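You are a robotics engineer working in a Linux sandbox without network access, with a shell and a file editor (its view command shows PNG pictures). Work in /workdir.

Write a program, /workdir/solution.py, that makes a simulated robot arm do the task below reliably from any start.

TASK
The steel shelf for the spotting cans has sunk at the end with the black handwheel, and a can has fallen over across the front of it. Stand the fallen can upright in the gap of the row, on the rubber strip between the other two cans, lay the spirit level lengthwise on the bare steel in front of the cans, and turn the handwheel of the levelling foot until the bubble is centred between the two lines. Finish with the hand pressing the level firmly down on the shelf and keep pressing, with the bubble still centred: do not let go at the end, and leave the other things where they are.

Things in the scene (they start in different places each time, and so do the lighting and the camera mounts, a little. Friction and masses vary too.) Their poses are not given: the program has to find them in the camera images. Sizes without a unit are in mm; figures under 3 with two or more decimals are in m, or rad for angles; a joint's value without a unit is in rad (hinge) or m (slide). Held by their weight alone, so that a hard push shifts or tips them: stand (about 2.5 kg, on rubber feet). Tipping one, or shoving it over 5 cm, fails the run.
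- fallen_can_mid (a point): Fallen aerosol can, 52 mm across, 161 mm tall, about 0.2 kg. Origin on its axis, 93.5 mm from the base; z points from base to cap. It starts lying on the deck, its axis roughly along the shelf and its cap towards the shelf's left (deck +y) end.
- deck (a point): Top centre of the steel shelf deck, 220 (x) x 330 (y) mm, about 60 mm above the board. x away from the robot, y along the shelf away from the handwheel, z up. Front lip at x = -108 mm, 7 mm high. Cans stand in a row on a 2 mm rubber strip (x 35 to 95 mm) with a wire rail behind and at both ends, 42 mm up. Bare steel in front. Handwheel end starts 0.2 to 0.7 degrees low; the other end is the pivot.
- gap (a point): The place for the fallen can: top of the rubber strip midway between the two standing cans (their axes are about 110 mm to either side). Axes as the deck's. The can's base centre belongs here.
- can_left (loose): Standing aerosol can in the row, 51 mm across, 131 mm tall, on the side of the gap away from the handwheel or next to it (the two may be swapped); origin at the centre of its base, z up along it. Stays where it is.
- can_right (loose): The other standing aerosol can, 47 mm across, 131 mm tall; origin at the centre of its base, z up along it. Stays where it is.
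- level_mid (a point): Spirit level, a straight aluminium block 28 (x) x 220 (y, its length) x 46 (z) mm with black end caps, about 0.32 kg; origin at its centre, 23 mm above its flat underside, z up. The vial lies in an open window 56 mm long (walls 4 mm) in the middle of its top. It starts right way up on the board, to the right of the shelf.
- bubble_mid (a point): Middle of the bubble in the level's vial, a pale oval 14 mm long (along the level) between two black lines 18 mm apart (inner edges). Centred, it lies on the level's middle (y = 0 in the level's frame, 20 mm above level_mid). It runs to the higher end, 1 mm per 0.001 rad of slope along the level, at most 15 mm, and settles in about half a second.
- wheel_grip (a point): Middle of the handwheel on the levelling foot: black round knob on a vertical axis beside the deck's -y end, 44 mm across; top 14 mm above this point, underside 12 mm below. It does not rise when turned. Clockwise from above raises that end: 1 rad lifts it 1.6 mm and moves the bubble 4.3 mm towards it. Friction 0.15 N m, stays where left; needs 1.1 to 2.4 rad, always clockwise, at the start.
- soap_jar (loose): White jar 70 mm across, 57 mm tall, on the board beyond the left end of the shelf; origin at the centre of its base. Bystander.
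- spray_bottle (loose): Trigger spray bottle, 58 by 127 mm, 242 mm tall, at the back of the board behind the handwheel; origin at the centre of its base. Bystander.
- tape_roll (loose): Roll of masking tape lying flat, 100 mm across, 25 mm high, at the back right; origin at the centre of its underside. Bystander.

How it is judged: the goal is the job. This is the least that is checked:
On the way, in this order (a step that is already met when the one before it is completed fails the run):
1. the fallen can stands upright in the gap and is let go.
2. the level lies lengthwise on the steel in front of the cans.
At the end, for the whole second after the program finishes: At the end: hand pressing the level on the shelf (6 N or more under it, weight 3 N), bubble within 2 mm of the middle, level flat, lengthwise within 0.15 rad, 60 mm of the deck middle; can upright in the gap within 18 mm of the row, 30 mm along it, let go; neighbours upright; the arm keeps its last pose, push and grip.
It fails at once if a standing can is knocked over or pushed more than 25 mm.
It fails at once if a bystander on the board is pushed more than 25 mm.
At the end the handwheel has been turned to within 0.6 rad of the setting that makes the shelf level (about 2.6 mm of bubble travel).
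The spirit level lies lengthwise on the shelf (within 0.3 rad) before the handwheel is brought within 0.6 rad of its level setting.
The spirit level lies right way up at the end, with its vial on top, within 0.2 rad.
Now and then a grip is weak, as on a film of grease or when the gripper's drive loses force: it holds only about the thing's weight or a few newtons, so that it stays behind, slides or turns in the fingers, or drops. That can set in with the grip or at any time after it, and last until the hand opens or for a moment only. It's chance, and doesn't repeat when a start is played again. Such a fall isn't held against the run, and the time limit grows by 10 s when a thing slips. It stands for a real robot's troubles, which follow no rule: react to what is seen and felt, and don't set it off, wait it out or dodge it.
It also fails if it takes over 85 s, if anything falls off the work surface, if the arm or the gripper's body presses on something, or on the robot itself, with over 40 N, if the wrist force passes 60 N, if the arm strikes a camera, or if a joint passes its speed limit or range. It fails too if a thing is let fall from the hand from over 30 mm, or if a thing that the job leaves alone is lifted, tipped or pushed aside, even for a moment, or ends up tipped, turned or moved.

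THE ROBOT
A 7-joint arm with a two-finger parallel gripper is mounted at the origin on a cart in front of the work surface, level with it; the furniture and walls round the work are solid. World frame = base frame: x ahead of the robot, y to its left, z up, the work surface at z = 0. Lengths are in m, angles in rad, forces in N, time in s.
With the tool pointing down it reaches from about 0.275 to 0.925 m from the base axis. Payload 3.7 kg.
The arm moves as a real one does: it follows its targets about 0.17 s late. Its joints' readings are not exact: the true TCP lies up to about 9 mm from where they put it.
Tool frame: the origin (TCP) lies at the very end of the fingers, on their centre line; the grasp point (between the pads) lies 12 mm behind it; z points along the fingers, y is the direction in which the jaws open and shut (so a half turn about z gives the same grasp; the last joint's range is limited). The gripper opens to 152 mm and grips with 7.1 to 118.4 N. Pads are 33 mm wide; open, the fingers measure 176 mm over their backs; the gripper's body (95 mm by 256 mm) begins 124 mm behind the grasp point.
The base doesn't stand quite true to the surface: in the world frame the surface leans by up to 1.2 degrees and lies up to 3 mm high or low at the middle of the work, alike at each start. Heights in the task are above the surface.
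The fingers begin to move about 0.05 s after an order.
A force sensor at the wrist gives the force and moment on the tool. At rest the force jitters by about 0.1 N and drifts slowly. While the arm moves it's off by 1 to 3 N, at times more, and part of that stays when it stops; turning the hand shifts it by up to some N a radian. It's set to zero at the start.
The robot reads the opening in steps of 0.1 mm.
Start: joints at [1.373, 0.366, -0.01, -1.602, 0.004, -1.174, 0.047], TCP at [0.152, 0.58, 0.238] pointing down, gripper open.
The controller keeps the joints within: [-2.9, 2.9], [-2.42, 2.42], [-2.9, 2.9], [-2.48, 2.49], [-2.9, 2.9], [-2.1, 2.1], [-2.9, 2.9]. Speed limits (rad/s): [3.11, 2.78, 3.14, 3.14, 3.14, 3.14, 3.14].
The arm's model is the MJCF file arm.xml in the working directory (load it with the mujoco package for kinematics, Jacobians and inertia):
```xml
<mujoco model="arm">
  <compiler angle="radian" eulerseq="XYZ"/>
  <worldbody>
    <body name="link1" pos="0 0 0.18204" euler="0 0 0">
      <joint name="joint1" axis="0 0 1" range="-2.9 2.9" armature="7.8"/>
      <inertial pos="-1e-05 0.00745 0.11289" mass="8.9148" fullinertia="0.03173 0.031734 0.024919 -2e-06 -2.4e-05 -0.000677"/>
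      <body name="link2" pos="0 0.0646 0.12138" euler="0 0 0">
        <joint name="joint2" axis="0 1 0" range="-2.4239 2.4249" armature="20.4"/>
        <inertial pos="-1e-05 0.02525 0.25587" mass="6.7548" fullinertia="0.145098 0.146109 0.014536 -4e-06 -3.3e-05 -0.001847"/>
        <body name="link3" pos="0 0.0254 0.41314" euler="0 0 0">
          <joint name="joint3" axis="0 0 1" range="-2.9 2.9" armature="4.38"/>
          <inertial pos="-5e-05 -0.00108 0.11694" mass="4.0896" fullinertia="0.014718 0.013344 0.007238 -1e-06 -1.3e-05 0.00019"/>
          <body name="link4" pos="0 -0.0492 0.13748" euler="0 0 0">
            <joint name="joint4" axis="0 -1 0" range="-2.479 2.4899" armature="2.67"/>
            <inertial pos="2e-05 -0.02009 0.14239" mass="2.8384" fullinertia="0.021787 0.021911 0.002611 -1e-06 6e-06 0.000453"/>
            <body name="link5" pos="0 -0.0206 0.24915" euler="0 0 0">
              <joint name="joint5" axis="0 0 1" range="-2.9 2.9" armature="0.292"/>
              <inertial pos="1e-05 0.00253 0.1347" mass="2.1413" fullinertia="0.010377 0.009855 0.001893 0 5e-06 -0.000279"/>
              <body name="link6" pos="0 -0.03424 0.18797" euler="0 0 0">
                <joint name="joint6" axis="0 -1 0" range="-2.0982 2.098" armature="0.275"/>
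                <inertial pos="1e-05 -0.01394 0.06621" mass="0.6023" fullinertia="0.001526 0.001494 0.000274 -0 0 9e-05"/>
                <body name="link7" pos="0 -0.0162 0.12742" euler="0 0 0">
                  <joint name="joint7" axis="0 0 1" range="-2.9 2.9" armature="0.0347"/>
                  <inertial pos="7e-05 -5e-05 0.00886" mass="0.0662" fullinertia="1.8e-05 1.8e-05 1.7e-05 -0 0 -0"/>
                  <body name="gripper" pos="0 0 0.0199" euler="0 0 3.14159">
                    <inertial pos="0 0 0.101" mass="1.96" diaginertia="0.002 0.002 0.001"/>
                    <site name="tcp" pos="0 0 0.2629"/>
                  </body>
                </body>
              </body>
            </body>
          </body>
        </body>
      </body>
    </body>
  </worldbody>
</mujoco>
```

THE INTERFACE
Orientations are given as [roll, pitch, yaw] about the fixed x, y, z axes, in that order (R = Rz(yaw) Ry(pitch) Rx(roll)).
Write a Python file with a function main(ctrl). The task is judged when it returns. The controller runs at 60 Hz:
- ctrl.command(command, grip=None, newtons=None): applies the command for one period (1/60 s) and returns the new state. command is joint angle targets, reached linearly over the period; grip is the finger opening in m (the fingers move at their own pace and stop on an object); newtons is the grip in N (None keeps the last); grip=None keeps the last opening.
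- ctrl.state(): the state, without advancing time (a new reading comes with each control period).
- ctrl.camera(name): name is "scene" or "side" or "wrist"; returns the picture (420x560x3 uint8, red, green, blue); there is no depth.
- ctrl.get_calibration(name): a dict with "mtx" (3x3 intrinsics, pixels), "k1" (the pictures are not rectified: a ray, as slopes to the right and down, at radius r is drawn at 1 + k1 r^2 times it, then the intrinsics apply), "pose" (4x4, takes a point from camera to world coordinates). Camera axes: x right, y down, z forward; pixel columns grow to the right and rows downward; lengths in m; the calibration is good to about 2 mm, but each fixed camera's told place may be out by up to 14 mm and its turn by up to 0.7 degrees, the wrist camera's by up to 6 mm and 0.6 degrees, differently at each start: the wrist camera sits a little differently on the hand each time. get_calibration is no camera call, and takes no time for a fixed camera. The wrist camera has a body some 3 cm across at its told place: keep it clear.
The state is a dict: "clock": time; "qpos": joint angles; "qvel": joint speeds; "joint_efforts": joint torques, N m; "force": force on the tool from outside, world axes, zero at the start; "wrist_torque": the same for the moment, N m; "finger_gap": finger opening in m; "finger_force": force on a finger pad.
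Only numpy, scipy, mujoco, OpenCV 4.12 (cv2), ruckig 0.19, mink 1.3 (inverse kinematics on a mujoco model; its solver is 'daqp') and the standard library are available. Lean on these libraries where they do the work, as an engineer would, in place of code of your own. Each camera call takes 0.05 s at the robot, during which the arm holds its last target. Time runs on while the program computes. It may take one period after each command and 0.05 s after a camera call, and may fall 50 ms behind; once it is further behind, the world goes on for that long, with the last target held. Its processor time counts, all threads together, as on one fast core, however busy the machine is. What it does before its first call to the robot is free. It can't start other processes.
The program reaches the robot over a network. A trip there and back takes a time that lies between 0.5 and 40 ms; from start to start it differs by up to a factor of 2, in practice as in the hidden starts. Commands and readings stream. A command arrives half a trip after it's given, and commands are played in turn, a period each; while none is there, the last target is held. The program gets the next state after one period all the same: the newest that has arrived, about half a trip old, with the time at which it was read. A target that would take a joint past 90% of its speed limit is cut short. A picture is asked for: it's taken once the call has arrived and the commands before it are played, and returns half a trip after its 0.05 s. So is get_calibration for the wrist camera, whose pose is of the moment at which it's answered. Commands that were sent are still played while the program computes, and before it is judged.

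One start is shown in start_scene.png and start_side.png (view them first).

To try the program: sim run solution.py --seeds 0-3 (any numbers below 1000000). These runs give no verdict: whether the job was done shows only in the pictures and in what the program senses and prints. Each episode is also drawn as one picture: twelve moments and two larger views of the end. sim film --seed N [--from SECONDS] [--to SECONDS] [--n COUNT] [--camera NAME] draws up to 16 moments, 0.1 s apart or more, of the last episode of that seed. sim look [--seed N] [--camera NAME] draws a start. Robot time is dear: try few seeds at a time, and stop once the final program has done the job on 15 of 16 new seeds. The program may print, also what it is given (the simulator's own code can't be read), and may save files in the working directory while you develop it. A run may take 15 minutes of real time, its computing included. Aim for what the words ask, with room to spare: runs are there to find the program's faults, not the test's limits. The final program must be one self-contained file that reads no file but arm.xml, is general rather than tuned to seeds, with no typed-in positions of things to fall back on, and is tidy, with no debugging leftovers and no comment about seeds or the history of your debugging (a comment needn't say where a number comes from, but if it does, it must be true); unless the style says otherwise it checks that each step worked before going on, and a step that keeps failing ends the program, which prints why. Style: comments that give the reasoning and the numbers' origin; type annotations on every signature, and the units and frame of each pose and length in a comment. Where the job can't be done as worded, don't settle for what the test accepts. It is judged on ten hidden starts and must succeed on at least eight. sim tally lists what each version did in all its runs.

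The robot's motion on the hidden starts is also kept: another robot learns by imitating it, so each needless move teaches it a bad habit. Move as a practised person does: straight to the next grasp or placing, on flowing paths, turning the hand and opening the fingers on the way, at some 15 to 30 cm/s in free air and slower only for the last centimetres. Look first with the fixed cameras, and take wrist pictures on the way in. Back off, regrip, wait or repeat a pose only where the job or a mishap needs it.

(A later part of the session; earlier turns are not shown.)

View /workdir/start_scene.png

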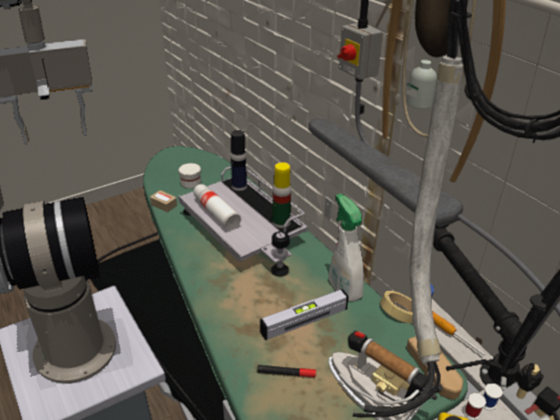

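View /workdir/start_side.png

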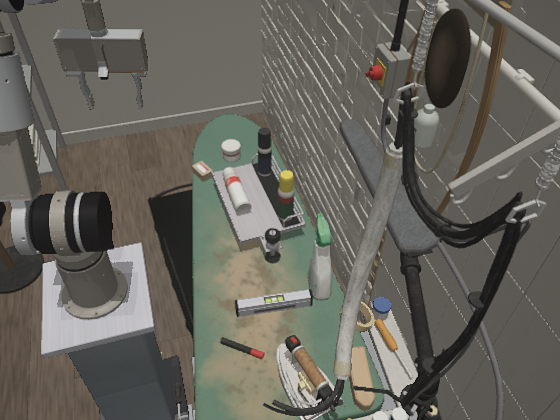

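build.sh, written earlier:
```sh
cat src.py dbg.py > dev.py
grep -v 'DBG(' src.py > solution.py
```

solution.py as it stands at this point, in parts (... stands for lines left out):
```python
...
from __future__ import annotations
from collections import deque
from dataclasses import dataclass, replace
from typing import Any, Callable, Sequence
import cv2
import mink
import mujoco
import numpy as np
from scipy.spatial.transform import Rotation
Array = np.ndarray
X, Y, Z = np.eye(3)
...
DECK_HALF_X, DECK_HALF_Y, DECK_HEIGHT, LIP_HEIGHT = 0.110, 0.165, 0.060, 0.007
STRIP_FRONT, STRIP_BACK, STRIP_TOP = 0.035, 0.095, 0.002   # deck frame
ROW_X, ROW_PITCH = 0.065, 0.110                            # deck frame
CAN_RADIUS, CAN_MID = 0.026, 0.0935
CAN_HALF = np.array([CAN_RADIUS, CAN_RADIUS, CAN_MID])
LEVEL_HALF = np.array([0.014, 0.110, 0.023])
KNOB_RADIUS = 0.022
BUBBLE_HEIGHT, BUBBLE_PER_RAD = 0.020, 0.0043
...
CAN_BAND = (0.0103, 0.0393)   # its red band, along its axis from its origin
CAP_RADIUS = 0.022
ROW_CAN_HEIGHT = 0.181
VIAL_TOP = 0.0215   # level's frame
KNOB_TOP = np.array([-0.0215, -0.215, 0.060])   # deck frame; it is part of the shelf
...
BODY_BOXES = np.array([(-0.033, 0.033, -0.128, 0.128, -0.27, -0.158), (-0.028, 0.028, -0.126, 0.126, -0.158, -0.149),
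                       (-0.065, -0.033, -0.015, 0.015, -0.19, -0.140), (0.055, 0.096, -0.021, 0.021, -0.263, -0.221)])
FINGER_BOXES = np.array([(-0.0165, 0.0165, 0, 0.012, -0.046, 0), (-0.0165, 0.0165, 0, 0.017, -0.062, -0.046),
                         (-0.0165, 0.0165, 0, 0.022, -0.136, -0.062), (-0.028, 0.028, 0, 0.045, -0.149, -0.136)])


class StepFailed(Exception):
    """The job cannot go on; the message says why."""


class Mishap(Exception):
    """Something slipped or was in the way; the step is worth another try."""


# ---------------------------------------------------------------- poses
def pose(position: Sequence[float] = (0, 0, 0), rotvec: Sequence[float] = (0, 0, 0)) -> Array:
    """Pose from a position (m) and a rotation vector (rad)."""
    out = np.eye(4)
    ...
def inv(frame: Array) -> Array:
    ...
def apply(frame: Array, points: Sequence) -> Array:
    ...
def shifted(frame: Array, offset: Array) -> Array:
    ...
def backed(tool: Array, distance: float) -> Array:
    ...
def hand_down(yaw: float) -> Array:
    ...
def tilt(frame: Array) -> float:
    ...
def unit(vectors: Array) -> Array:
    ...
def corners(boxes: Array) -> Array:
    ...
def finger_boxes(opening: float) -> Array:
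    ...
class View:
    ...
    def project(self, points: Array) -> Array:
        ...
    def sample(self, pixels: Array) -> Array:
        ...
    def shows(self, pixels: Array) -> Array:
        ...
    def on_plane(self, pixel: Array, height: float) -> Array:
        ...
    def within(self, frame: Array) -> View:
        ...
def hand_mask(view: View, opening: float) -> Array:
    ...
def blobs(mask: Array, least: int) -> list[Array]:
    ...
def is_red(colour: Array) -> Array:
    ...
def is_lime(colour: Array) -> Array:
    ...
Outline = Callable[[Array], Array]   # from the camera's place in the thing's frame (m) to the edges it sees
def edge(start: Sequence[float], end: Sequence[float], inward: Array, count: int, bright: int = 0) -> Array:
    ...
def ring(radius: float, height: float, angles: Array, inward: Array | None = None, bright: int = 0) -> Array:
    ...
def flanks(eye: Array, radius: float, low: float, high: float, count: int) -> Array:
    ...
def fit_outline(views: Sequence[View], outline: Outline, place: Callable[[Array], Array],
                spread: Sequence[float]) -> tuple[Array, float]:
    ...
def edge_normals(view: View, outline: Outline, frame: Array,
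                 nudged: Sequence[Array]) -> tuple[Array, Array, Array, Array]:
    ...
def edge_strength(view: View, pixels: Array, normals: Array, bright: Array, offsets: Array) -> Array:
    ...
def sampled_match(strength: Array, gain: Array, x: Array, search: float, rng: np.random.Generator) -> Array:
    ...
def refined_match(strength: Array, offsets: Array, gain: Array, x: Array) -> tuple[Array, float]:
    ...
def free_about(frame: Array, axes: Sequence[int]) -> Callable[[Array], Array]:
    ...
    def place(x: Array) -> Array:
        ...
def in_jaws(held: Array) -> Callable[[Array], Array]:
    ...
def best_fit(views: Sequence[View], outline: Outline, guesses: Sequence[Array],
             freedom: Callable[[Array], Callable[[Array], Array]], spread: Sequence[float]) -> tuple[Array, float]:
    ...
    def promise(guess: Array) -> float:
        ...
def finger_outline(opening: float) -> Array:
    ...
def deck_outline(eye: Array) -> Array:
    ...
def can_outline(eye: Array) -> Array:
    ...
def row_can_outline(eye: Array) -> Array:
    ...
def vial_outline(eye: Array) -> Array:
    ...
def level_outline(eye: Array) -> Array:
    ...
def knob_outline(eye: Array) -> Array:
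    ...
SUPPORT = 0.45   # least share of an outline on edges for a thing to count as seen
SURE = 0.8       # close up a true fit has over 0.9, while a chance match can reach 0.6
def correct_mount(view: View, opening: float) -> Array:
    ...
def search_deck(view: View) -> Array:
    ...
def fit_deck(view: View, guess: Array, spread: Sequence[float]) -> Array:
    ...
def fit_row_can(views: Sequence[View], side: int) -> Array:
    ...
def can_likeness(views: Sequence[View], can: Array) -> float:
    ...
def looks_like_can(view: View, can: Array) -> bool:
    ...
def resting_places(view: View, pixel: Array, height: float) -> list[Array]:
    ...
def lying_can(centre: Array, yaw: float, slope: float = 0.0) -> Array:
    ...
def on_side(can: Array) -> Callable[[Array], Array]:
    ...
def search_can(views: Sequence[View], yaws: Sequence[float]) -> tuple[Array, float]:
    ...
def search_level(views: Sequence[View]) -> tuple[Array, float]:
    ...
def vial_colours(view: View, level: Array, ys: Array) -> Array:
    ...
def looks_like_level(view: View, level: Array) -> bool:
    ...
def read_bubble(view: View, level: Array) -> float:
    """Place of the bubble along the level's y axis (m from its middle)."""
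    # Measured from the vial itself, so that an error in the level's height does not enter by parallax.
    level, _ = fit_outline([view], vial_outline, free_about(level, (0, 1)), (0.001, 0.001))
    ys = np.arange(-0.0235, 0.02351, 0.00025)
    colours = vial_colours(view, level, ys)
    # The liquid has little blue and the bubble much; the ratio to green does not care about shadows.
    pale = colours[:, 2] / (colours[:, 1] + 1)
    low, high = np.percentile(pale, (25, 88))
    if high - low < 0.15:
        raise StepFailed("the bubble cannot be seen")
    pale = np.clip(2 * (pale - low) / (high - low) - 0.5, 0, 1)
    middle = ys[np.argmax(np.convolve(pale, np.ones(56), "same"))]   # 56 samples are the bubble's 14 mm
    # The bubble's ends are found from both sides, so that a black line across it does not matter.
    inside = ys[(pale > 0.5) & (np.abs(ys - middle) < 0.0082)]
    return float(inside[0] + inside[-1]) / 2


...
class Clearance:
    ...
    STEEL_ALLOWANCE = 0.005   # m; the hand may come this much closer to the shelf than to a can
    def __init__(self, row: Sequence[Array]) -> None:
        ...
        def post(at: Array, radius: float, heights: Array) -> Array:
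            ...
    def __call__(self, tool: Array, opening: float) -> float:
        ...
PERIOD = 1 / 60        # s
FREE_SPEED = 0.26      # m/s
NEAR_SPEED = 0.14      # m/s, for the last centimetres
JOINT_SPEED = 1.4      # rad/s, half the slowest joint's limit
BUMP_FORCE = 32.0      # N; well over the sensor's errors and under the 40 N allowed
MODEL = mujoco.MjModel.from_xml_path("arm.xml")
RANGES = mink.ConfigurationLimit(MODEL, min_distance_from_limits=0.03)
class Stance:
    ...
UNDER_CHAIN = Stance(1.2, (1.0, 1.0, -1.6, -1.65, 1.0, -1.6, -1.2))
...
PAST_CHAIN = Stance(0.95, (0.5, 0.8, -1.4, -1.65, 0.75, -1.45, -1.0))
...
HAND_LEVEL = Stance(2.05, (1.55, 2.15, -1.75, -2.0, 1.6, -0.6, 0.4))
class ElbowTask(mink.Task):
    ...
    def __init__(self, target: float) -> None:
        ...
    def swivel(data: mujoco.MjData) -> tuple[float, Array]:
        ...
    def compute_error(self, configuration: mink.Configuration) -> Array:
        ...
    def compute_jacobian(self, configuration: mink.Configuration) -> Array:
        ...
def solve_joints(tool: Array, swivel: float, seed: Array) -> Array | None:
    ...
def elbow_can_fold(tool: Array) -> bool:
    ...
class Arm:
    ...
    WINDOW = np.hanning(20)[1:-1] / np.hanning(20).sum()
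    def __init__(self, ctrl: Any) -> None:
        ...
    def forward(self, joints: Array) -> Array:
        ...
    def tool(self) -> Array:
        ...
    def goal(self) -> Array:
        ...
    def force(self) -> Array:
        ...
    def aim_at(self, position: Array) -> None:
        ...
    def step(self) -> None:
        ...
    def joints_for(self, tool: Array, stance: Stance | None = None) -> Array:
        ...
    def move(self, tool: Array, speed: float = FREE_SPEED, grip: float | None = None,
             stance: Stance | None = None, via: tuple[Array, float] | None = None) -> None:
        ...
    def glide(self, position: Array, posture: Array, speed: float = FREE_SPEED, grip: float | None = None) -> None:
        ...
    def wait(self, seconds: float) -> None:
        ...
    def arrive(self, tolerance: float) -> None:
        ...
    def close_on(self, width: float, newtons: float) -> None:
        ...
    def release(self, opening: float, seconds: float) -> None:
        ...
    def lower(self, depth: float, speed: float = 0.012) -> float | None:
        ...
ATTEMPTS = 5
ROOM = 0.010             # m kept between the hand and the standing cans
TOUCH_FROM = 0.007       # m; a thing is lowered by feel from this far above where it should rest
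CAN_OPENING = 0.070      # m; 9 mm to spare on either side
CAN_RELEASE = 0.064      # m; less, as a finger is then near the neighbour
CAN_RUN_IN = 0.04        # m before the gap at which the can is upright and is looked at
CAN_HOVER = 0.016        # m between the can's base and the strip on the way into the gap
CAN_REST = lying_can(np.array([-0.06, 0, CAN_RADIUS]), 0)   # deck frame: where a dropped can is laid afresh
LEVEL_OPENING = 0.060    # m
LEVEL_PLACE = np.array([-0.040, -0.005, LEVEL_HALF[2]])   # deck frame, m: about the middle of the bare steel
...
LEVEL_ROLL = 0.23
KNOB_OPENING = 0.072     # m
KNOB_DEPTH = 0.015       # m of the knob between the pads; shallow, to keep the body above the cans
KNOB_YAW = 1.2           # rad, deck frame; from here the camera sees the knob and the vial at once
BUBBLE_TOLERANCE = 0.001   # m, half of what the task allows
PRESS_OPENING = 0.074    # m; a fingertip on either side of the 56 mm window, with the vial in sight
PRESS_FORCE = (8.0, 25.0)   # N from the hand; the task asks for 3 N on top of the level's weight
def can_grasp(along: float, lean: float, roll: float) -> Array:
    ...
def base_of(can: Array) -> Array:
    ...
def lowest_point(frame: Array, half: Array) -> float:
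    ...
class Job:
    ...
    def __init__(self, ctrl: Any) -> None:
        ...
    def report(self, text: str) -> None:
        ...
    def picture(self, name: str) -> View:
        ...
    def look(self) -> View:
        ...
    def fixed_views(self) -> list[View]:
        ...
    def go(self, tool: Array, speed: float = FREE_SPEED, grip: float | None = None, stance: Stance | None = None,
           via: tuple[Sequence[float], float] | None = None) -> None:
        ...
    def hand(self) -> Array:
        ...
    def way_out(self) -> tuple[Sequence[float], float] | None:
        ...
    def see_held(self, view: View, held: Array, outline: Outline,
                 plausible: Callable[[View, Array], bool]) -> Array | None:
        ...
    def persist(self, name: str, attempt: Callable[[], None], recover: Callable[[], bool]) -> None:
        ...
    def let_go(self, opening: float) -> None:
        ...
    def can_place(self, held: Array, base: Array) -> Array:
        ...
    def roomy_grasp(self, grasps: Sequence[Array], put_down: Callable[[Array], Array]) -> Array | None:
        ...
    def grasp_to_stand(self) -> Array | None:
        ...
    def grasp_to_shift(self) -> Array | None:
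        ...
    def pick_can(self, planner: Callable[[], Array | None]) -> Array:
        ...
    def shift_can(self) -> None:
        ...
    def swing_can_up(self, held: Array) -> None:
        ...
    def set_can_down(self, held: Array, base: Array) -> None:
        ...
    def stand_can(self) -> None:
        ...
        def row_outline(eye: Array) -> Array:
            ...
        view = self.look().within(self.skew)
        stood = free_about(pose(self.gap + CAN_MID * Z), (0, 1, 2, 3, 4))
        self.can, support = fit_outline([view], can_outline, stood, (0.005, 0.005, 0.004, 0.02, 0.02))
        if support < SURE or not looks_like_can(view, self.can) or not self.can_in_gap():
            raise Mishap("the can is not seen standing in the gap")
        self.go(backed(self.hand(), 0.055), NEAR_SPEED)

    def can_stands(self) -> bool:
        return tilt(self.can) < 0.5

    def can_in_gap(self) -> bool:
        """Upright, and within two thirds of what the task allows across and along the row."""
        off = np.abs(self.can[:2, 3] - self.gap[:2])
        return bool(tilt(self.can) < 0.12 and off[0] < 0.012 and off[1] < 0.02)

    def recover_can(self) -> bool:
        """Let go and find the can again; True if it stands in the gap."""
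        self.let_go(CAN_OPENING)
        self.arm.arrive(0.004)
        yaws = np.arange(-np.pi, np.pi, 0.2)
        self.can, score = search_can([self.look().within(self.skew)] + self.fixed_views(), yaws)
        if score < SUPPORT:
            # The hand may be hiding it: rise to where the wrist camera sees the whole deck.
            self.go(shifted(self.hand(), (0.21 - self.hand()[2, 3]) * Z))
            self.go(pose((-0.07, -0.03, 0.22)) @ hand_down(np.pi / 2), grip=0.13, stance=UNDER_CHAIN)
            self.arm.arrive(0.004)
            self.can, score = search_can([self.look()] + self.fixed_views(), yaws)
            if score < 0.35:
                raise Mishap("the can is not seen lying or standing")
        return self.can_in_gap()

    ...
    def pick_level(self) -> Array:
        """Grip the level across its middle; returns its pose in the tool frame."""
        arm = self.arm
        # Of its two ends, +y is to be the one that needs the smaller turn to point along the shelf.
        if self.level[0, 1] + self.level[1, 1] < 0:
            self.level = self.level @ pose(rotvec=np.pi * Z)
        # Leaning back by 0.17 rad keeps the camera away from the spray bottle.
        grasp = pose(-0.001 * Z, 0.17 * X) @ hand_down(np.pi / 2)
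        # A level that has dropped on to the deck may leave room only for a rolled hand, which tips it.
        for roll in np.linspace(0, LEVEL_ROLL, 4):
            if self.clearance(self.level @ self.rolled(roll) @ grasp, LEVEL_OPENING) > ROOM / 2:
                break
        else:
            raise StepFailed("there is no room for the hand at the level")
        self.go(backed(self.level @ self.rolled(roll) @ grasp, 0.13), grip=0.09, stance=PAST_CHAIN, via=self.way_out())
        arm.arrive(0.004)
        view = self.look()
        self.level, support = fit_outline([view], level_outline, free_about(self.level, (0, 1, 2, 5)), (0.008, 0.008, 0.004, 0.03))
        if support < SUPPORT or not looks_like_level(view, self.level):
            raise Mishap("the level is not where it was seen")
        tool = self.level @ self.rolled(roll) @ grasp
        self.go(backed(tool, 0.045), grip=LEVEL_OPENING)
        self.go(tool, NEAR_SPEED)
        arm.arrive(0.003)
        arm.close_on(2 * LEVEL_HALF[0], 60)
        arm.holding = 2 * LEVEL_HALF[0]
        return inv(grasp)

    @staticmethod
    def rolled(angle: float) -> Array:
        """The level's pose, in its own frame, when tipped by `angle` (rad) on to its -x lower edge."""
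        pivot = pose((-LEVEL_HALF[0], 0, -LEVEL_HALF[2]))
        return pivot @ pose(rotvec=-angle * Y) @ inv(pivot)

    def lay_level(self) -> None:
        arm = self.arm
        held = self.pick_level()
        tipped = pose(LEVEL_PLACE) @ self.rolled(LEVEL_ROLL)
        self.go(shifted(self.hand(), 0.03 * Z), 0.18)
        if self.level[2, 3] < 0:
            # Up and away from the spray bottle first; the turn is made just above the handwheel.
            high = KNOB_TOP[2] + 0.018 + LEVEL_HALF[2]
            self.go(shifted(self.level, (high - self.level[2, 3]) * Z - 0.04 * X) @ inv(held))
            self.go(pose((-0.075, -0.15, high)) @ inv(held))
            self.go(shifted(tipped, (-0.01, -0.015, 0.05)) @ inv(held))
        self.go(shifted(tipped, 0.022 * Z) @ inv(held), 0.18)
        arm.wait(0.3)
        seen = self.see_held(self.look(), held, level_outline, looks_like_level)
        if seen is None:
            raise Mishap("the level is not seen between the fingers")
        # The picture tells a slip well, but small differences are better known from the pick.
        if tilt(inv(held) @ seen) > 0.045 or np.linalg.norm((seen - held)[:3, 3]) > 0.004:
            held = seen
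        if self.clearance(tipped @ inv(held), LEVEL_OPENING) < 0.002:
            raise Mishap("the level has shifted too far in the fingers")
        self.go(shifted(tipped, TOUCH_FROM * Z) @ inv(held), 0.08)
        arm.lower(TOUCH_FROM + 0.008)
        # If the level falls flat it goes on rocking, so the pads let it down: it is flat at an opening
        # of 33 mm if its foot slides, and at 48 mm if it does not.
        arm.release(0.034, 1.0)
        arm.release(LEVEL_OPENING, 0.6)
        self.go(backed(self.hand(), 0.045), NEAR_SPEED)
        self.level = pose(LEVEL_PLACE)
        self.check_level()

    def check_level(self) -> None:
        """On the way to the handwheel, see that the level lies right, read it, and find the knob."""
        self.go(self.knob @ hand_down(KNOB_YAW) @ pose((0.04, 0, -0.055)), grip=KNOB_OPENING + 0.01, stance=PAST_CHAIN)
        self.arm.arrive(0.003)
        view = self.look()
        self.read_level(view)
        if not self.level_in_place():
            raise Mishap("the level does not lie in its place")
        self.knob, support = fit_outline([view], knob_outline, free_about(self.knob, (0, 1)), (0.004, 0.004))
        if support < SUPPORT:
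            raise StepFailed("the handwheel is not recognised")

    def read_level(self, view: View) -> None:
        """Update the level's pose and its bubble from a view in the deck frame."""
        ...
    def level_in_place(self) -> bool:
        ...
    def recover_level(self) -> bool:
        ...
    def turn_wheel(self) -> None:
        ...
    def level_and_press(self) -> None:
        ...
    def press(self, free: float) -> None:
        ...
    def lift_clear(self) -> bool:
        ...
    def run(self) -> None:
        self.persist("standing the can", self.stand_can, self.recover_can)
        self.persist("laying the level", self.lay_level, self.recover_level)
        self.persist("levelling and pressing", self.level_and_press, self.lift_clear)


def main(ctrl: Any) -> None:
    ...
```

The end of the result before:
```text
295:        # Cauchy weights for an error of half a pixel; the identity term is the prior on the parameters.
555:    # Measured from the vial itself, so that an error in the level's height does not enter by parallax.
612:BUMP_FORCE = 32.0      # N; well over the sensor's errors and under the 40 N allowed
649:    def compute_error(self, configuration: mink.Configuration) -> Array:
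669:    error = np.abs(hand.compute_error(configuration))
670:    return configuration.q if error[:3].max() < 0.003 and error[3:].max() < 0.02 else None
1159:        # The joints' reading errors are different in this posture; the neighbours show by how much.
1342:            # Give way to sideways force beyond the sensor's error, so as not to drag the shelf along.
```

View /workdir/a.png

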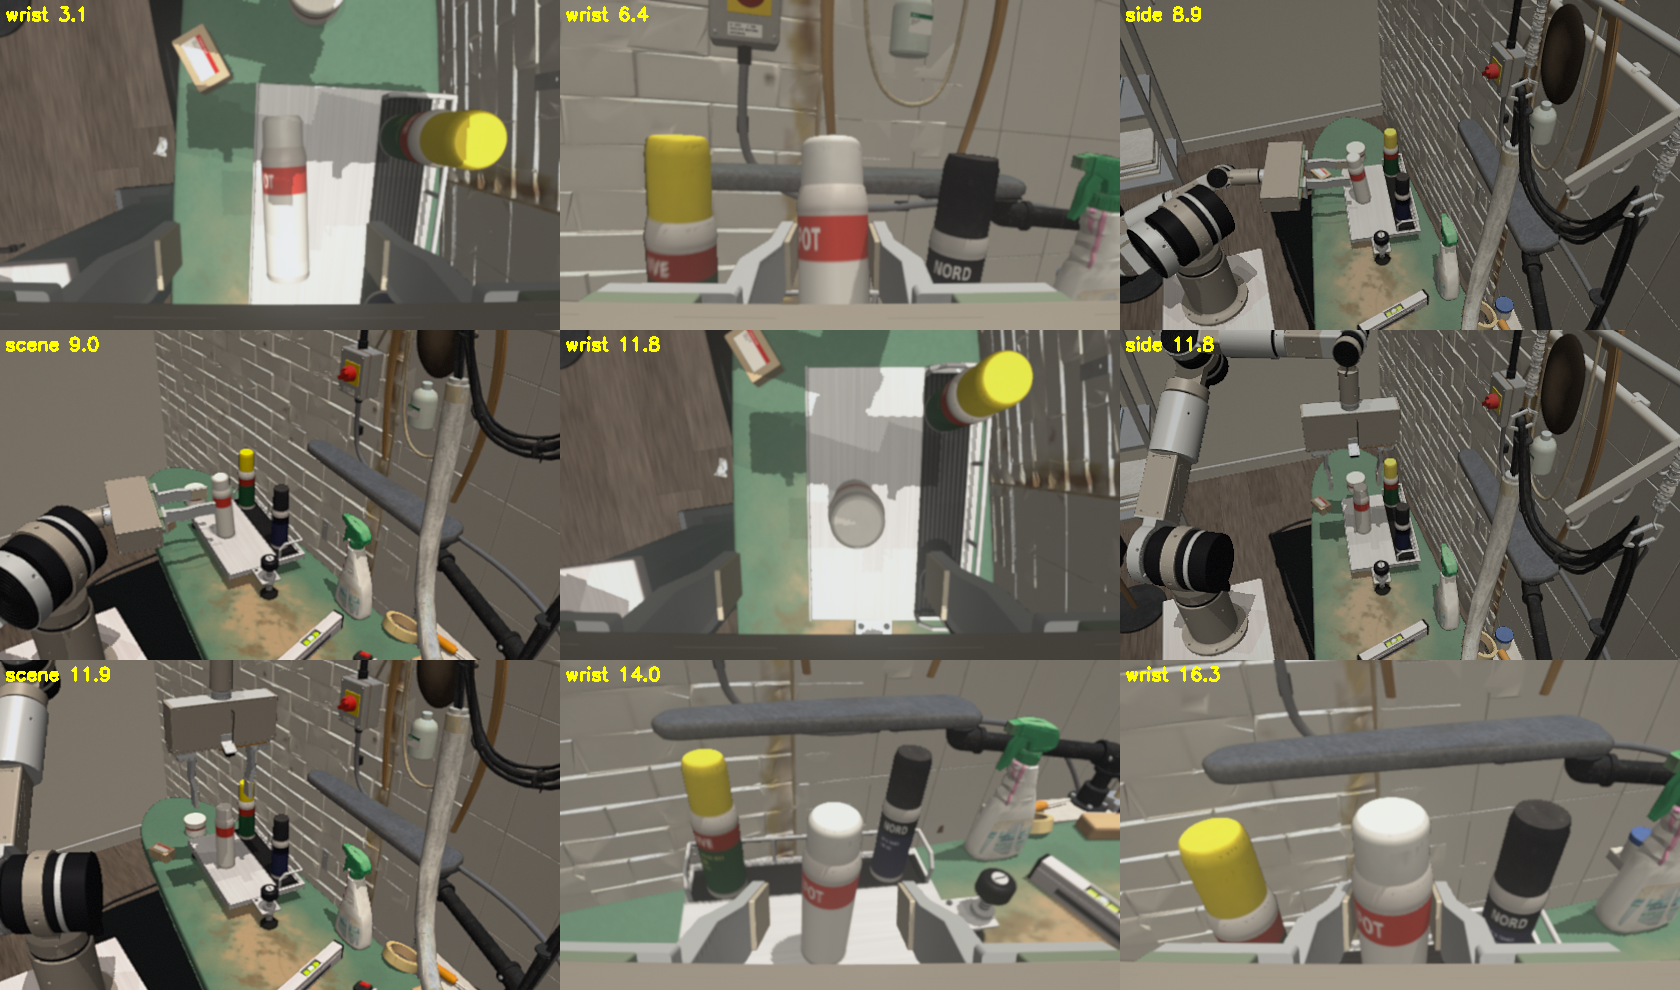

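```bash
cd /workdir && cat > ed7.py <<'E'
exec(open('ed1.py').read().split("rep('''")[0])
rep("        if score < SUPPORT:\n            # The hand may be hiding it: rise","        if score < 0.55:\n            # It may be hidden or still rocking: rise")
rep('raise StepFailed("the bubble cannot be seen")','raise Mishap("the bubble cannot be seen")')
rep('''        self.knob, support = fit_outline([view], knob_outline, free_about(self.knob, (0, 1)), (0.004, 0.004))
        DBG("knob", self.knob[:3, 3], support)
        if support < SUPPORT:
            raise StepFailed("the handwheel is not recognised")
''','''        knob, support = fit_outline([view], knob_outline, free_about(self.knob, (0, 1)), (0.004, 0.004))
        DBG("knob", knob[:3, 3], support)
        if support < SUPPORT:
            raise Mishap("the handwheel is not recognised")
        self.knob = knob
''')
rep('''        self.persist("laying the level", self.lay_level, self.recover_level)
''','''        across, along = 1000 * (self.can[:2, 3] - self.gap[:2])
        self.report(f"can {across:+.0f} mm across and {along:+.0f} mm along the row from the middle of the gap")
        self.persist("laying the level", self.lay_level, self.recover_level)
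        self.report(f"level {1000 * np.hypot(*self.level[:2, 3]):.0f} mm from the deck's middle, "
                    f"{abs(self.level[0, 1]):.2f} rad from lengthwise")
''')
rep('''    """Something slipped or was in the way; the step is worth another try."""''','''    """Something slipped, was in the way or was not seen; the step is worth another try."""''')
open('src.py','w').write(s)
E
python ed7.py && sh build.sh; python -m pyflakes solution.py 2>&1 | head; awk 'length>125{print FILENAME": "FNR": "length}' solution.py; sed -n '/^# ------* the job/,$p' solution.py | head -330
```

```bash
cd /workdir && grep -n "Rotation\|looks_like_can\|search_lying\|search_standing" solution.py; python - <<'E'
import ast
t=ast.parse(open('/workdir/solution.py').read())
for n in ast.walk(t):
    if isinstance(n,ast.FunctionDef):
        if n.returns is None or any(a.annotation is None for a in n.args.args if a.arg!='self'): print('unannotated',n.name)
names={n.id for n in ast.walk(t) if isinstance(n,ast.Name) and isinstance(n.ctx,ast.Load)}|{n.attr for n in ast.walk(t) if isinstance(n,ast.Attribute)}
for n in ast.walk(t):
    if isinstance(n,(ast.FunctionDef,ast.ClassDef)) and n.name not in names: print('unused',n.name)
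    if isinstance(n,ast.Name) and isinstance(n.ctx,ast.Store) and n.id not in names: print('unused var',n.id,n.lineno)
E
```

```text
solution.py:19:1: 'scipy.spatial.transform.Rotation' imported but unused
solution.py: 1216: 131
# ---------------------------------------------------------------- the job
ATTEMPTS = 5
ROOM = 0.010             # m kept between the hand and the standing cans
TOUCH_FROM = 0.007       # m; a thing is lowered by feel from this far above where it should rest
CAN_OPENING = 0.070      # m; 9 mm to spare on either side
CAN_RELEASE = 0.064      # m; less, as a finger is then near the neighbour
CAN_RUN_IN = 0.04        # m before the gap at which the can is upright and is looked at
CAN_HOVER = 0.016        # m between the can's base and the strip on the way into the gap
CAN_REST = lying_can(np.array([-0.06, 0, CAN_RADIUS]), 0)   # deck frame: where a dropped can is laid afresh
LEVEL_OPENING = 0.060    # m
LEVEL_PLACE = np.array([-0.040, -0.005, LEVEL_HALF[2]])   # deck frame, m: about the middle of the bare steel
# With the jaws across the level, the wide gripper body reaches over the row and is lower than the
# caps.  Rolled towards the robot by this angle (rad) it clears them by some 15 mm, so the level is
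# set down on its front edge and let down flat by the jaws; it would topple only past 0.55 rad.
LEVEL_ROLL = 0.23
KNOB_OPENING = 0.072     # m
KNOB_DEPTH = 0.015       # m of the knob between the pads; shallow, to keep the body above the cans
KNOB_YAW = 1.2           # rad, deck frame; from here the camera sees the knob and the vial at once
BUBBLE_TOLERANCE = 0.001   # m, half of what the task allows
PRESS_OPENING = 0.074    # m; a fingertip on either side of the 56 mm window, with the vial in sight
PRESS_FORCE = (8.0, 25.0)   # N from the hand; the task asks for 3 N on top of the level's weight


def can_grasp(along: float, lean: float, roll: float) -> Array:
    """Tool pose in the can's frame, with the camera on the cap's side and the tips 9 mm past the axis.

    The fingers cross the axis `along` (m) from the origin, heading `roll` (rad) round from the can's
    x axis, and the hand leans by `lean` (rad) towards the cap.
    """
    square = np.eye(4)
    square[:3, :3] = np.column_stack([Z, -Y, X])
    return pose(along * Z, roll * Z) @ pose(rotvec=lean * Y) @ square @ pose(0.009 * Z)


def base_of(can: Array) -> Array:
    """The point (m) at the strip's height under the base of a can; deck frame."""
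    return np.append(apply(can, -CAN_MID * Z)[:2], STRIP_TOP)


def lowest_point(frame: Array, half: Array) -> float:
    """Height (m) of the lowest corner of a box of half sizes `half` (m) at a pose."""
    return float(frame[2, 3] - np.abs(frame[2, :3]) @ half)


class Job:
    """The steps of the task, and what is known of the scene.

    The things' poses are kept in the deck frame, so that they gain from each better look at the shelf.
    """

    def __init__(self, ctrl: Any) -> None:
        self.ctrl = ctrl
        self.arm = Arm(ctrl)
        self.calibration = {name: ctrl.get_calibration(name) for name in ("wrist", "side", "scene")}

        # The fingers are the one thing whose place is known exactly, so they calibrate the wrist camera.
        self.mount = correct_mount(self.picture("wrist").within(self.arm.tool()), self.arm.grip)

        # The fixed cameras may be 3 cm out at the shelf, so each is placed relative to the shelf instead.
        views = {name: self.picture(name) for name in ("side", "scene")}
        rough = search_deck(views["side"])
        decks = {name: fit_deck(view, rough, (0.015, 0.02, 0.003, 0.005, 0.005, 0.05)) for name, view in views.items()}
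        self.deck = shifted(decks["side"], (decks["scene"] - decks["side"])[:3, 3] / 2)
        self.deck_measured = False   # by the wrist camera
        self.skew = np.eye(4)   # deck frame: where the arm finds the deck when the hand is level
        fixed = [view.within(decks[name]) for name, view in views.items()]
        self.fixed_poses = {name: view.pose for name, view in zip(views, fixed)}   # deck frame

        self.row = [fit_row_can(fixed, side) for side in (1, -1)]   # deck frame, m
        self.gap = np.array([ROW_X, (self.row[0][1] + self.row[1][1]) / 2, STRIP_TOP])   # deck frame, m
        self.clearance = Clearance(self.row)
        self.can, can_support = search_can(fixed, np.arange(-0.45, 0.46, 0.15))   # deck frame
        self.level, level_support = search_level(fixed)   # deck frame
        self.knob = pose(KNOB_TOP)   # deck frame
        self.bubble = 0.0   # m from the middle of the vial towards deck +y, as last read
        if min(can_support, level_support) < SUPPORT:
            raise StepFailed("the fallen can or the level is not found")

    def report(self, text: str) -> None:
        print(f"{self.arm.state['clock']:5.1f} s  {text}")

    def picture(self, name: str) -> View:
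        """A picture with the camera's pose as told at the start."""
        told = self.calibration[name]
        image = self.ctrl.camera(name).astype(np.float32)
        return View(image, np.array(told["mtx"]), float(told["k1"]), np.array(told["pose"]))

    def look(self) -> View:
        """A wrist view in the deck frame; the arm should be nearly still."""
        arm = self.arm
        before = np.array(arm.state["qpos"])
        view = replace(self.picture("wrist"), pose=self.mount)
        arm.state = self.ctrl.state()
        # The picture is taken one network trip after the first reading and 0.05 s before the second.
        tool = arm.forward(0.7 * before + 0.3 * np.array(arm.state["qpos"]))
        return replace(view, pose=inv(self.deck) @ tool @ self.mount, hidden=hand_mask(view, arm.state["finger_gap"]))

    def fixed_views(self) -> list[View]:
        """Fresh views from the fixed cameras, in the deck frame."""
        return [replace(self.picture(name), pose=at) for name, at in self.fixed_poses.items()]

    def go(self, tool: Array, speed: float = FREE_SPEED, grip: float | None = None, stance: Stance | None = None,
           via: tuple[Sequence[float], float] | None = None) -> None:
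        """Arm.move with the pose and the via point in the deck frame."""
        self.arm.move(self.deck @ tool, speed, grip, stance, via and (apply(self.deck, via[0]), via[1]))

    def hand(self) -> Array:
        """The tool pose the arm is heading for, in the deck frame."""
        return inv(self.deck) @ self.arm.goal()

    def way_out(self) -> tuple[Sequence[float], float] | None:
        """Via point (deck frame, m) by which a level hand gets clear of the row before it turns down."""
        if self.arm.stance is not HAND_LEVEL:
            return None
        return (min(self.hand()[0, 3], -0.06), self.hand()[1, 3] - 0.02, 0.135), 0.25

    def see_held(self, view: View, held: Array, outline: Outline,
                 plausible: Callable[[View, Array], bool]) -> Array | None:
        """Pose (tool frame) of the thing in the fingers, which was gripped at `held`; None if it is not seen."""
        view = replace(view, pose=self.mount)
        seen, support = fit_outline([view], outline, in_jaws(held), (0.004, 0.004, 0.04))
        support *= plausible(view, seen)
        if support < SURE:
            guesses = [pose(rotvec=turn * Y) @ pose(slide * X) @ held
                       for turn in np.linspace(-0.6, 0.6, 5) for slide in np.linspace(-0.036, 0.036, 7)]
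            fits = [fit_outline([view], outline, in_jaws(guess), (0.006, 0.008, 0.12))
                    for guess in guesses if plausible(view, guess)]
            # Poor contrast lowers the support too, so a slip is believed only if it fits clearly better.
            fits = [fit for fit in fits if fit[1] > support + 0.2 and plausible(view, fit[0])]
            seen, support = max(fits, key=lambda fit: fit[1], default=(seen, support))
        return seen if support > 0.65 else None

    def persist(self, name: str, attempt: Callable[[], None], recover: Callable[[], bool]) -> None:
        """Do a step.  After a mishap, `recover` takes stock and says whether the step is done anyway."""
        for count in range(ATTEMPTS):
            try:
                if not (count and recover()):
                    attempt()
                self.report(f"{name}: done")
                return
            except Mishap as mishap:
                self.report(f"{name}: {mishap}")
        raise StepFailed(f"{name} failed {ATTEMPTS} times")

    def let_go(self, opening: float) -> None:
        """After a mishap, set down whatever is still in the fingers, open to `opening` (m) and draw back."""
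        arm = self.arm
        if arm.holding:
            hand = self.hand()
            over_deck = abs(hand[0, 3]) < DECK_HALF_X + 0.03 and abs(hand[1, 3]) < DECK_HALF_Y + 0.03
            if over_deck and hand[0, 3] > LEVEL_PLACE[0]:
                self.go(shifted(hand, (LEVEL_PLACE[0] - hand[0, 3]) * X), NEAR_SPEED)
            arm.holding = None
            # The fingertips stop 20 mm up at the latest, since those of a rolled hand go down as it opens.
            arm.lower(hand[2, 3] + DECK_HEIGHT * (not over_deck) - 0.024)
        arm.release(opening, 0.3)
        self.go(backed(self.hand(), 0.055), NEAR_SPEED)

    # ------------------------------------------------------------ the can
    def can_place(self, held: Array, base: Array) -> Array:
        """Tool pose (deck frame) that stands the can (`held`, tool frame) on `base` (deck frame, m).

        The hand is nearly level then.  Straight from the front the wrist would be too close to the
        shoulder, so it comes from the left, by the least angle that the elbow allows.
        """
        tool = inv(held)
        tool = pose(rotvec=-np.arctan2(tool[1, 2], tool[0, 2]) * Z) @ tool
        for heading in np.arange(0.1, 0.9, 0.03):
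            place = pose(base + CAN_MID * Z, -heading * Z) @ tool
            if elbow_can_fold(self.deck @ backed(place, CAN_RUN_IN)):
                break
        return place

    def roomy_grasp(self, grasps: Sequence[Array], put_down: Callable[[Array], Array]) -> Array | None:
        """The first of the `grasps` (can's frame) with room at both ends of the carry, or else the roomiest.

        `put_down` gives a grasp's tool pose at the far end (deck frame).  None if no grasp will do.
        """
        best_room, best = 0.002, None
        for grasp in grasps:
            room = self.clearance(self.can @ grasp, CAN_OPENING)
            if room > best_room:
                room = min(room, self.clearance(put_down(grasp), CAN_RELEASE),
                           self.clearance(backed(self.can @ grasp, 0.09), 0.09))
            if room > best_room:
                best_room, best = room, grasp
            if room >= ROOM:
                break
        return best

    def grasp_to_stand(self) -> Array | None:
        """Grasp (can's frame) with which the can goes straight to the gap, if there is one.

        Just above the middle is best: a can that turns in the fingers then hangs base down.  A lean
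        raises the wrist at the gap, but brings the gripper's body towards the left can at the pick.
        """
        if self.can_stands():
            grasps = [can_grasp(0.02, 0.5, -roll) for roll in np.arange(0.2, 1.5, 0.1)]
            grasps = [grasp for grasp in grasps if elbow_can_fold(self.deck @ backed(self.can @ grasp, 0.09))]
        elif self.can[1, 2] > np.cos(0.6):   # turned further, it would sweep the row as it swings up
            options = [(along, lean, roll) for along in np.arange(0.005, -0.04, -0.0075)
                       for lean in (0.26, 0.17, 0.09, 0.0) for roll in (0, -0.08, 0.08, -0.16, 0.16)]
            options.sort(key=lambda o: abs(o[0] - 0.005) / 0.01 + (0.26 - o[1]) / 0.09 + abs(o[2]) / 0.07)
            grasps = [can_grasp(*option) for option in options]
        else:
            return None
        return self.roomy_grasp(grasps, lambda grasp: self.can_place(inv(grasp), self.gap))

    def grasp_to_shift(self) -> Array | None:
        """Grasp (can's frame), as central and upright as may be, for moving a lying can to CAN_REST."""
        options = [(along, lean, roll) for along in np.arange(-0.075, 0.05, 0.015)
                   for lean in (0, -0.2, 0.2, -0.4, 0.4) for roll in (0, -0.15, 0.15, -0.3, 0.3)]
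        options.sort(key=lambda o: abs(o[0]) / 0.015 + abs(o[1]) / 0.2 + abs(o[2]) / 0.1)
        return self.roomy_grasp([can_grasp(*option) for option in options], lambda grasp: CAN_REST @ grasp)

    def pick_can(self, planner: Callable[[], Array | None]) -> Array:
        """Grip the can with the grasp that `planner` chooses; returns the can's pose in the tool frame."""
        arm = self.arm
        grasp = planner()
        if grasp is None:
            raise StepFailed("there is no room for the hand at the can")
        if self.can_stands():
            # A hand that comes from above stays high until it is past the cap.
            ready = backed(self.can @ grasp, 0.09)
            over = (np.append(ready[:2, 3], max(ready[2, 3], self.hand()[2, 3])), 0.8)
            self.go(ready, grip=0.09, stance=HAND_LEVEL, via=None if arm.stance is HAND_LEVEL else over)
            freedom, spread = free_about(self.can, (0, 1, 2)), (0.006, 0.006, 0.004)
        else:
            # From 0.17 m back the whole deck is in the picture.  The elbow swings out early, before
            # it can get to the chain.
            hover = backed(self.can @ grasp, 0.17)
            while self.clearance(hover, 0.13) < ROOM:
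                hover = backed(hover, 0.01)
            early = (0.7 * self.hand()[:3, 3] + 0.3 * hover[:3, 3], 0.6)
            self.go(hover, grip=0.13, stance=UNDER_CHAIN, via=self.way_out() or early)
            freedom, spread = on_side(self.can), (0.004, 0.005, 0.04, 0.004, 0.04)
        arm.arrive(0.004)
        view = self.look()
        if not self.deck_measured:
            better = fit_deck(view, np.eye(4), (0.012, 0.012, 0.004, 0.012, 0.012, 0.02))
            self.deck, view, self.deck_measured = self.deck @ better, view.within(better), True
        self.can, support = fit_outline([view], can_outline, freedom, spread)
        grasp = planner()
        if support < SUPPORT or not looks_like_can(view, self.can) or grasp is None:
            raise Mishap("the can is not where it was seen")
        self.go(backed(self.can @ grasp, 0.05), grip=CAN_OPENING)
        self.go(self.can @ grasp, NEAR_SPEED)
        arm.arrive(0.003)
        arm.close_on(2 * CAN_RADIUS, 50)
        arm.holding = 2 * CAN_RADIUS
        return inv(grasp)

    def shift_can(self) -> None:
        """Lay a can that has dropped askew or against the row along the front of the deck again."""
        arm = self.arm
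        grasp = inv(self.pick_can(self.grasp_to_shift))
        lifted, rest = shifted(self.hand(), 0.02 * Z), CAN_REST @ grasp
        # It is drawn out until its far end is clear of the row, and only then turned.
        pivot = np.array([-CAN_MID - abs(grasp[2, 3]), 0, lifted[2, 3]])   # deck frame, m
        self.go(lifted, NEAR_SPEED)
        self.go(shifted(lifted, (pivot[0] - lifted[0, 3]) * X), NEAR_SPEED)
        self.go(shifted(lifted, pivot - lifted[:3, 3]))
        self.go(shifted(rest, pivot - rest[:3, 3]))
        self.go(shifted(rest, 0.02 * Z))
        self.go(shifted(rest, TOUCH_FROM * Z), 0.08)
        arm.lower(TOUCH_FROM + 0.008)
        arm.release(CAN_OPENING, 0.3)
        self.can = CAN_REST

    def swing_can_up(self, held: Array) -> None:
        """Turn the can (`held`, tool frame) upright on the way to the gap, its base always just clear of
        the deck, so that it has no way to fall."""
        arm = self.arm
        self.go(shifted(self.hand(), (0.022 - lowest_point(self.hand() @ held, CAN_HALF)) * Z), NEAR_SPEED)
        if not self.can_stands() and self.can[0, 3] > -0.04:   # too near the row to swing
            self.go(shifted(self.hand(), (CAN_REST[0, 3] - self.can[0, 3]) * X))
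        end = shifted(backed(self.can_place(held, self.gap), CAN_RUN_IN), CAN_HOVER * Z)
        first, last = arm.posture, arm.joints_for(self.deck @ end, HAND_LEVEL)
        start = self.hand()[:3, 3]
        for share in np.linspace(0, 1, 7)[1:]:
            posture = first + share * (last - first)
            tool = inv(self.deck) @ arm.forward(posture)
            tool[:3, 3] = start + share ** 2 * (end[:3, 3] - start)
            tool[2, 3] += 0.024 - 0.006 * share - lowest_point(tool @ held, CAN_HALF)
            for _ in range(8):
                if self.clearance(tool, 2 * CAN_RADIUS) > ROOM:
                    break
                tool[0, 3] -= 0.01
            arm.glide(apply(self.deck, tool[:3, 3]), posture)

    def set_can_down(self, held: Array, base: Array) -> None:
        """Stand the can (`held`, tool frame) on `base` (deck frame, m) and open the fingers."""
        for _ in range(2):
            place = self.can_place(held, base)
            if self.clearance(place, CAN_RELEASE) < 0.003 or not -0.8 < place[2, 2] < 0.1:
                raise Mishap("the can has shifted too far in the fingers")
            self.go(self.skew @ shifted(place, 0.012 * Z), 0.1)
            self.go(self.skew @ shifted(place, TOUCH_FROM * Z), 0.04)
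            # Without a felt contact the can has slid up a weak grip, and is down all the same.
            self.arm.lower(TOUCH_FROM + 0.008)
            # A can that has turned in the fingers on the way is righted first; it topples at 0.27 rad.
            held = self.see_held(self.look(), held, can_outline, looks_like_can)
            if held is None or tilt(self.hand() @ held) < 0.15:
                break
            base = base_of(inv(self.skew) @ self.hand() @ held)
        self.arm.release(CAN_RELEASE, 0.15)

    def stand_can(self) -> None:
        arm = self.arm
        if not self.can_stands() and self.grasp_to_stand() is None:
            self.shift_can()
        held = self.pick_can(self.grasp_to_stand)
        self.swing_can_up(held)
        arm.arrive(0.005)
        view = self.look()

        # The joints' reading errors are different in this posture; the neighbours show by how much.
        def row_outline(eye: Array) -> Array:
            return np.vstack([row_can_outline(eye - can) + np.append(can, np.zeros(7)) for can in self.row])

        self.skew, support = fit_outline([view], row_outline, free_about(np.eye(4), (0, 1, 2)), (0.005, 0.005, 0.005))
        if support < 0.35:
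            raise Mishap("the neighbouring cans are not recognised")

        seen = self.see_held(view, held, can_outline, looks_like_can)
        if seen is None:
            raise Mishap("the can is not seen between the fingers")
        if (held[:3, 3] - seen[:3, 3]) @ held[:3, 2] > CAN_HOVER - 0.006:
            # It has slid down on to the deck, and would catch on the strip if the grip is still weak.
            self.set_can_down(seen, base_of(inv(self.skew) @ self.hand() @ seen))
```

```text
19:from scipy.spatial.transform import Rotation
474:def looks_like_can(view: View, can: Array) -> bool:
1076:        if support < SUPPORT or not looks_like_can(view, self.can) or grasp is None:
1134:            held = self.see_held(self.look(), held, can_outline, looks_like_can)
1157:        seen = self.see_held(view, held, can_outline, looks_like_can)
1170:        if support < SURE or not looks_like_can(view, self.can) or not self.can_in_gap():
unused main
unused __call__
unused compute_jacobian
unused var _ 275
unused var _ 294
unused var _ 663
unused var _ 165
unused var _ 165
unused var _ 555
unused var _ 784
unused var _ 790
unused var _ 801
unused var _ 823
unused var _ 1125
unused var _ 1359
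unused var _ 431
unused var _ 431
unused var _ 1117
```

```bash
cd /workdir && cat > ed8.py <<'E'
exec(open('ed1.py').read().split("rep('''")[0])
rep("from scipy.spatial.transform import Rotation\n","")
rep('''        self.level, support = fit_outline([view], level_outline, free_about(self.level, (0, 1, 2, 5)), (0.008, 0.008, 0.004, 0.03))
''','''        spread = (0.008, 0.008, 0.004, 0.03)
        self.level, support = fit_outline([view], level_outline, free_about(self.level, (0, 1, 2, 5)), spread)
''')
rep('''    def stand_can(self) -> None:
''','''    def stand_can(self) -> None:
        """Pick the can up, stand it in the gap, see that it stands there, and draw back."""
''')
rep('''    def lay_level(self) -> None:
''','''    def lay_level(self) -> None:
        """Carry the level to the bare steel, let it down flat, and see that it lies right."""
''')
rep('''    def can_stands(self) -> bool:
''','''    def can_stands(self) -> bool:
        """Whether the can was last seen on its base, wherever that is."""
''')
open('src.py','w').write(s)
E
python ed8.py; sed -i '1a from scipy.spatial.transform import Rotation' dbg.py; sh build.sh; python -m pyflakes solution.py; awk 'length>122{print FILENAME": "FNR": "length}' solution.py; sim run solution.py --seeds 100-107
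```

```text
solution.py: 775: 123
seed 100: ran (27.39 s, 0.42 s of it while the program computed)
  peaks (forces smoothed over 0.04 s; joint_speed as a share of its limit): {'wrist_N': 16.62, 'joint_speed': 0.51}
  printed:
      8.8 s  standing the can: done
      8.8 s  can +1 mm across and -6 mm along the row from the middle of the gap
     19.5 s  laying the level: done
     19.5 s  level 47 mm from the deck's middle, 0.01 rad from lengthwise
     19.5 s  bubble at +7.3 mm: turning +1.69 rad
     26.1 s  pressing with 15.7 N, bubble at +0.0 mm
     26.1 s  levelling and pressing: done
seed 101: ran (25.73 s, 0.17 s of it while the program computed)
  peaks (forces smoothed over 0.04 s; joint_speed as a share of its limit): {'wrist_N': 52.59, 'joint_speed': 0.57}
  printed:
      8.7 s  standing the can: done
      8.7 s  can +1 mm across and -2 mm along the row from the middle of the gap
     19.4 s  laying the level: done
     19.4 s  level 48 mm from the deck's middle, 0.01 rad from lengthwise
     19.4 s  bubble at +9.1 mm: turning +2.12 rad
     20.3 s  levelling and pressing: the hand ran into something
     20.6 s  bubble at +9.1 mm: turning +2.12 rad
     21.3 s  levelling and pressing: the hand ran into something
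     21.6 s  bubble at +9.1 mm: turning +2.12 rad
     22.4 s  levelling and pressing: the hand ran into something
     22.7 s  bubble at +9.1 mm: turning +2.12 rad
     23.4 s  levelling and pressing: the hand ran into something
     23.7 s  bubble at +9.1 mm: turning +2.12 rad
     24.4 s  levelling and pressing: the hand ran into something
    Stopped: levelling and pressing failed 5 times
seed 102: ran (27.33 s, 0.16 s of it while the program computed)
  peaks (forces smoothed over 0.04 s; joint_speed as a share of its limit): {'wrist_N': 12.76, 'joint_speed': 0.55}
  printed:
      8.5 s  standing the can: done
      8.5 s  can +0 mm across and -3 mm along the row from the middle of the gap
     19.1 s  laying the level: done
     19.1 s  level 47 mm from the deck's middle, 0.00 rad from lengthwise
     19.1 s  bubble at +9.4 mm: turning +2.18 rad
     26.0 s  pressing with 12.5 N, bubble at -0.2 mm
     26.0 s  levelling and pressing: done
seed 103: ran (26.6 s, 0.22 s of it while the program computed)
  peaks (forces smoothed over 0.04 s; joint_speed as a share of its limit): {'wrist_N': 13.13, 'joint_speed': 0.51}
  printed:
      8.6 s  standing the can: done
      8.6 s  can -2 mm across and -3 mm along the row from the middle of the gap
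     19.1 s  laying the level: done
     19.1 s  level 47 mm from the deck's middle, 0.01 rad from lengthwise
     19.1 s  bubble at +6.1 mm: turning +1.42 rad
     25.3 s  pressing with 13.0 N, bubble at +0.3 mm
     25.3 s  levelling and pressing: done
seed 104: ran (27.28 s, 0.18 s of it while the program computed)
  peaks (forces smoothed over 0.04 s; joint_speed as a share of its limit): {'wrist_N': 13.61, 'joint_speed': 0.66}
  printed:
      8.3 s  standing the can: done
      8.3 s  can +5 mm across and -3 mm along the row from the middle of the gap
     19.1 s  laying the level: done
     19.1 s  level 47 mm from the deck's middle, 0.01 rad from lengthwise
     19.1 s  bubble at +8.5 mm: turning +1.98 rad
     26.0 s  pressing with 13.3 N, bubble at -0.2 mm
     26.0 s  levelling and pressing: done
seed 105: ran (27.61 s, 0.17 s of it while the program computed)
  peaks (forces smoothed over 0.04 s; joint_speed as a share of its limit): {'wrist_N': 13.76, 'joint_speed': 0.63}
  printed:
      8.2 s  standing the can: done
      8.2 s  can +1 mm across and -2 mm along the row from the middle of the gap
     19.3 s  laying the level: done
     19.3 s  level 47 mm from the deck's middle, 0.01 rad from lengthwise
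     19.3 s  bubble at +8.8 mm: turning +2.03 rad
     26.3 s  pressing with 13.4 N, bubble at -0.5 mm
     26.3 s  levelling and pressing: done
seed 106: stopped at 19.91 s: the force at the wrist passed 60 N (19.91 s, 0.16 s of it while the program computed)
  peaks (forces smoothed over 0.04 s; joint_speed as a share of its limit): {'wrist_N': 60.5, 'joint_speed': 0.53}
  printed:
      8.7 s  standing the can: done
      8.7 s  can +2 mm across and -3 mm along the row from the middle of the gap
     18.9 s  laying the level: done
     18.9 s  level 48 mm from the deck's middle, 0.01 rad from lengthwise
     18.9 s  bubble at +5.5 mm: turning +1.28 rad
     19.8 s  levelling and pressing: the hand ran into something
seed 107: ran (27.76 s, 0.2 s of it while the program computed)
  peaks (forces smoothed over 0.04 s; joint_speed as a share of its limit): {'wrist_N': 15.05, 'joint_speed': 0.52}
  printed:
      8.8 s  standing the can: done
      8.8 s  can +2 mm across and -4 mm along the row from the middle of the gap
     19.7 s  laying the level: done
     19.7 s  level 48 mm from the deck's middle, 0.02 rad from lengthwise
     19.7 s  bubble at +8.3 mm: turning +1.92 rad
     26.5 s  pressing with 14.6 N, bubble at +0.0 mm
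     26.5 s  levelling and pressing: done
seed 100 drawn, picture: /workdir/pics/film_54_100.png
seed 101 drawn, picture: /workdir/pics/film_54_101.png
seed 102 drawn, picture: /workdir/pics/film_54_102.png
seed 103 drawn, picture: /workdir/pics/film_54_103.png
seed 104 drawn, picture: /workdir/pics/film_54_104.png
seed 105 drawn, picture: /workdir/pics/film_54_105.png
seed 106 drawn, picture: /workdir/pics/film_54_106.png
seed 107 drawn, picture: /workdir/pics/film_54_107.png
8 run
```

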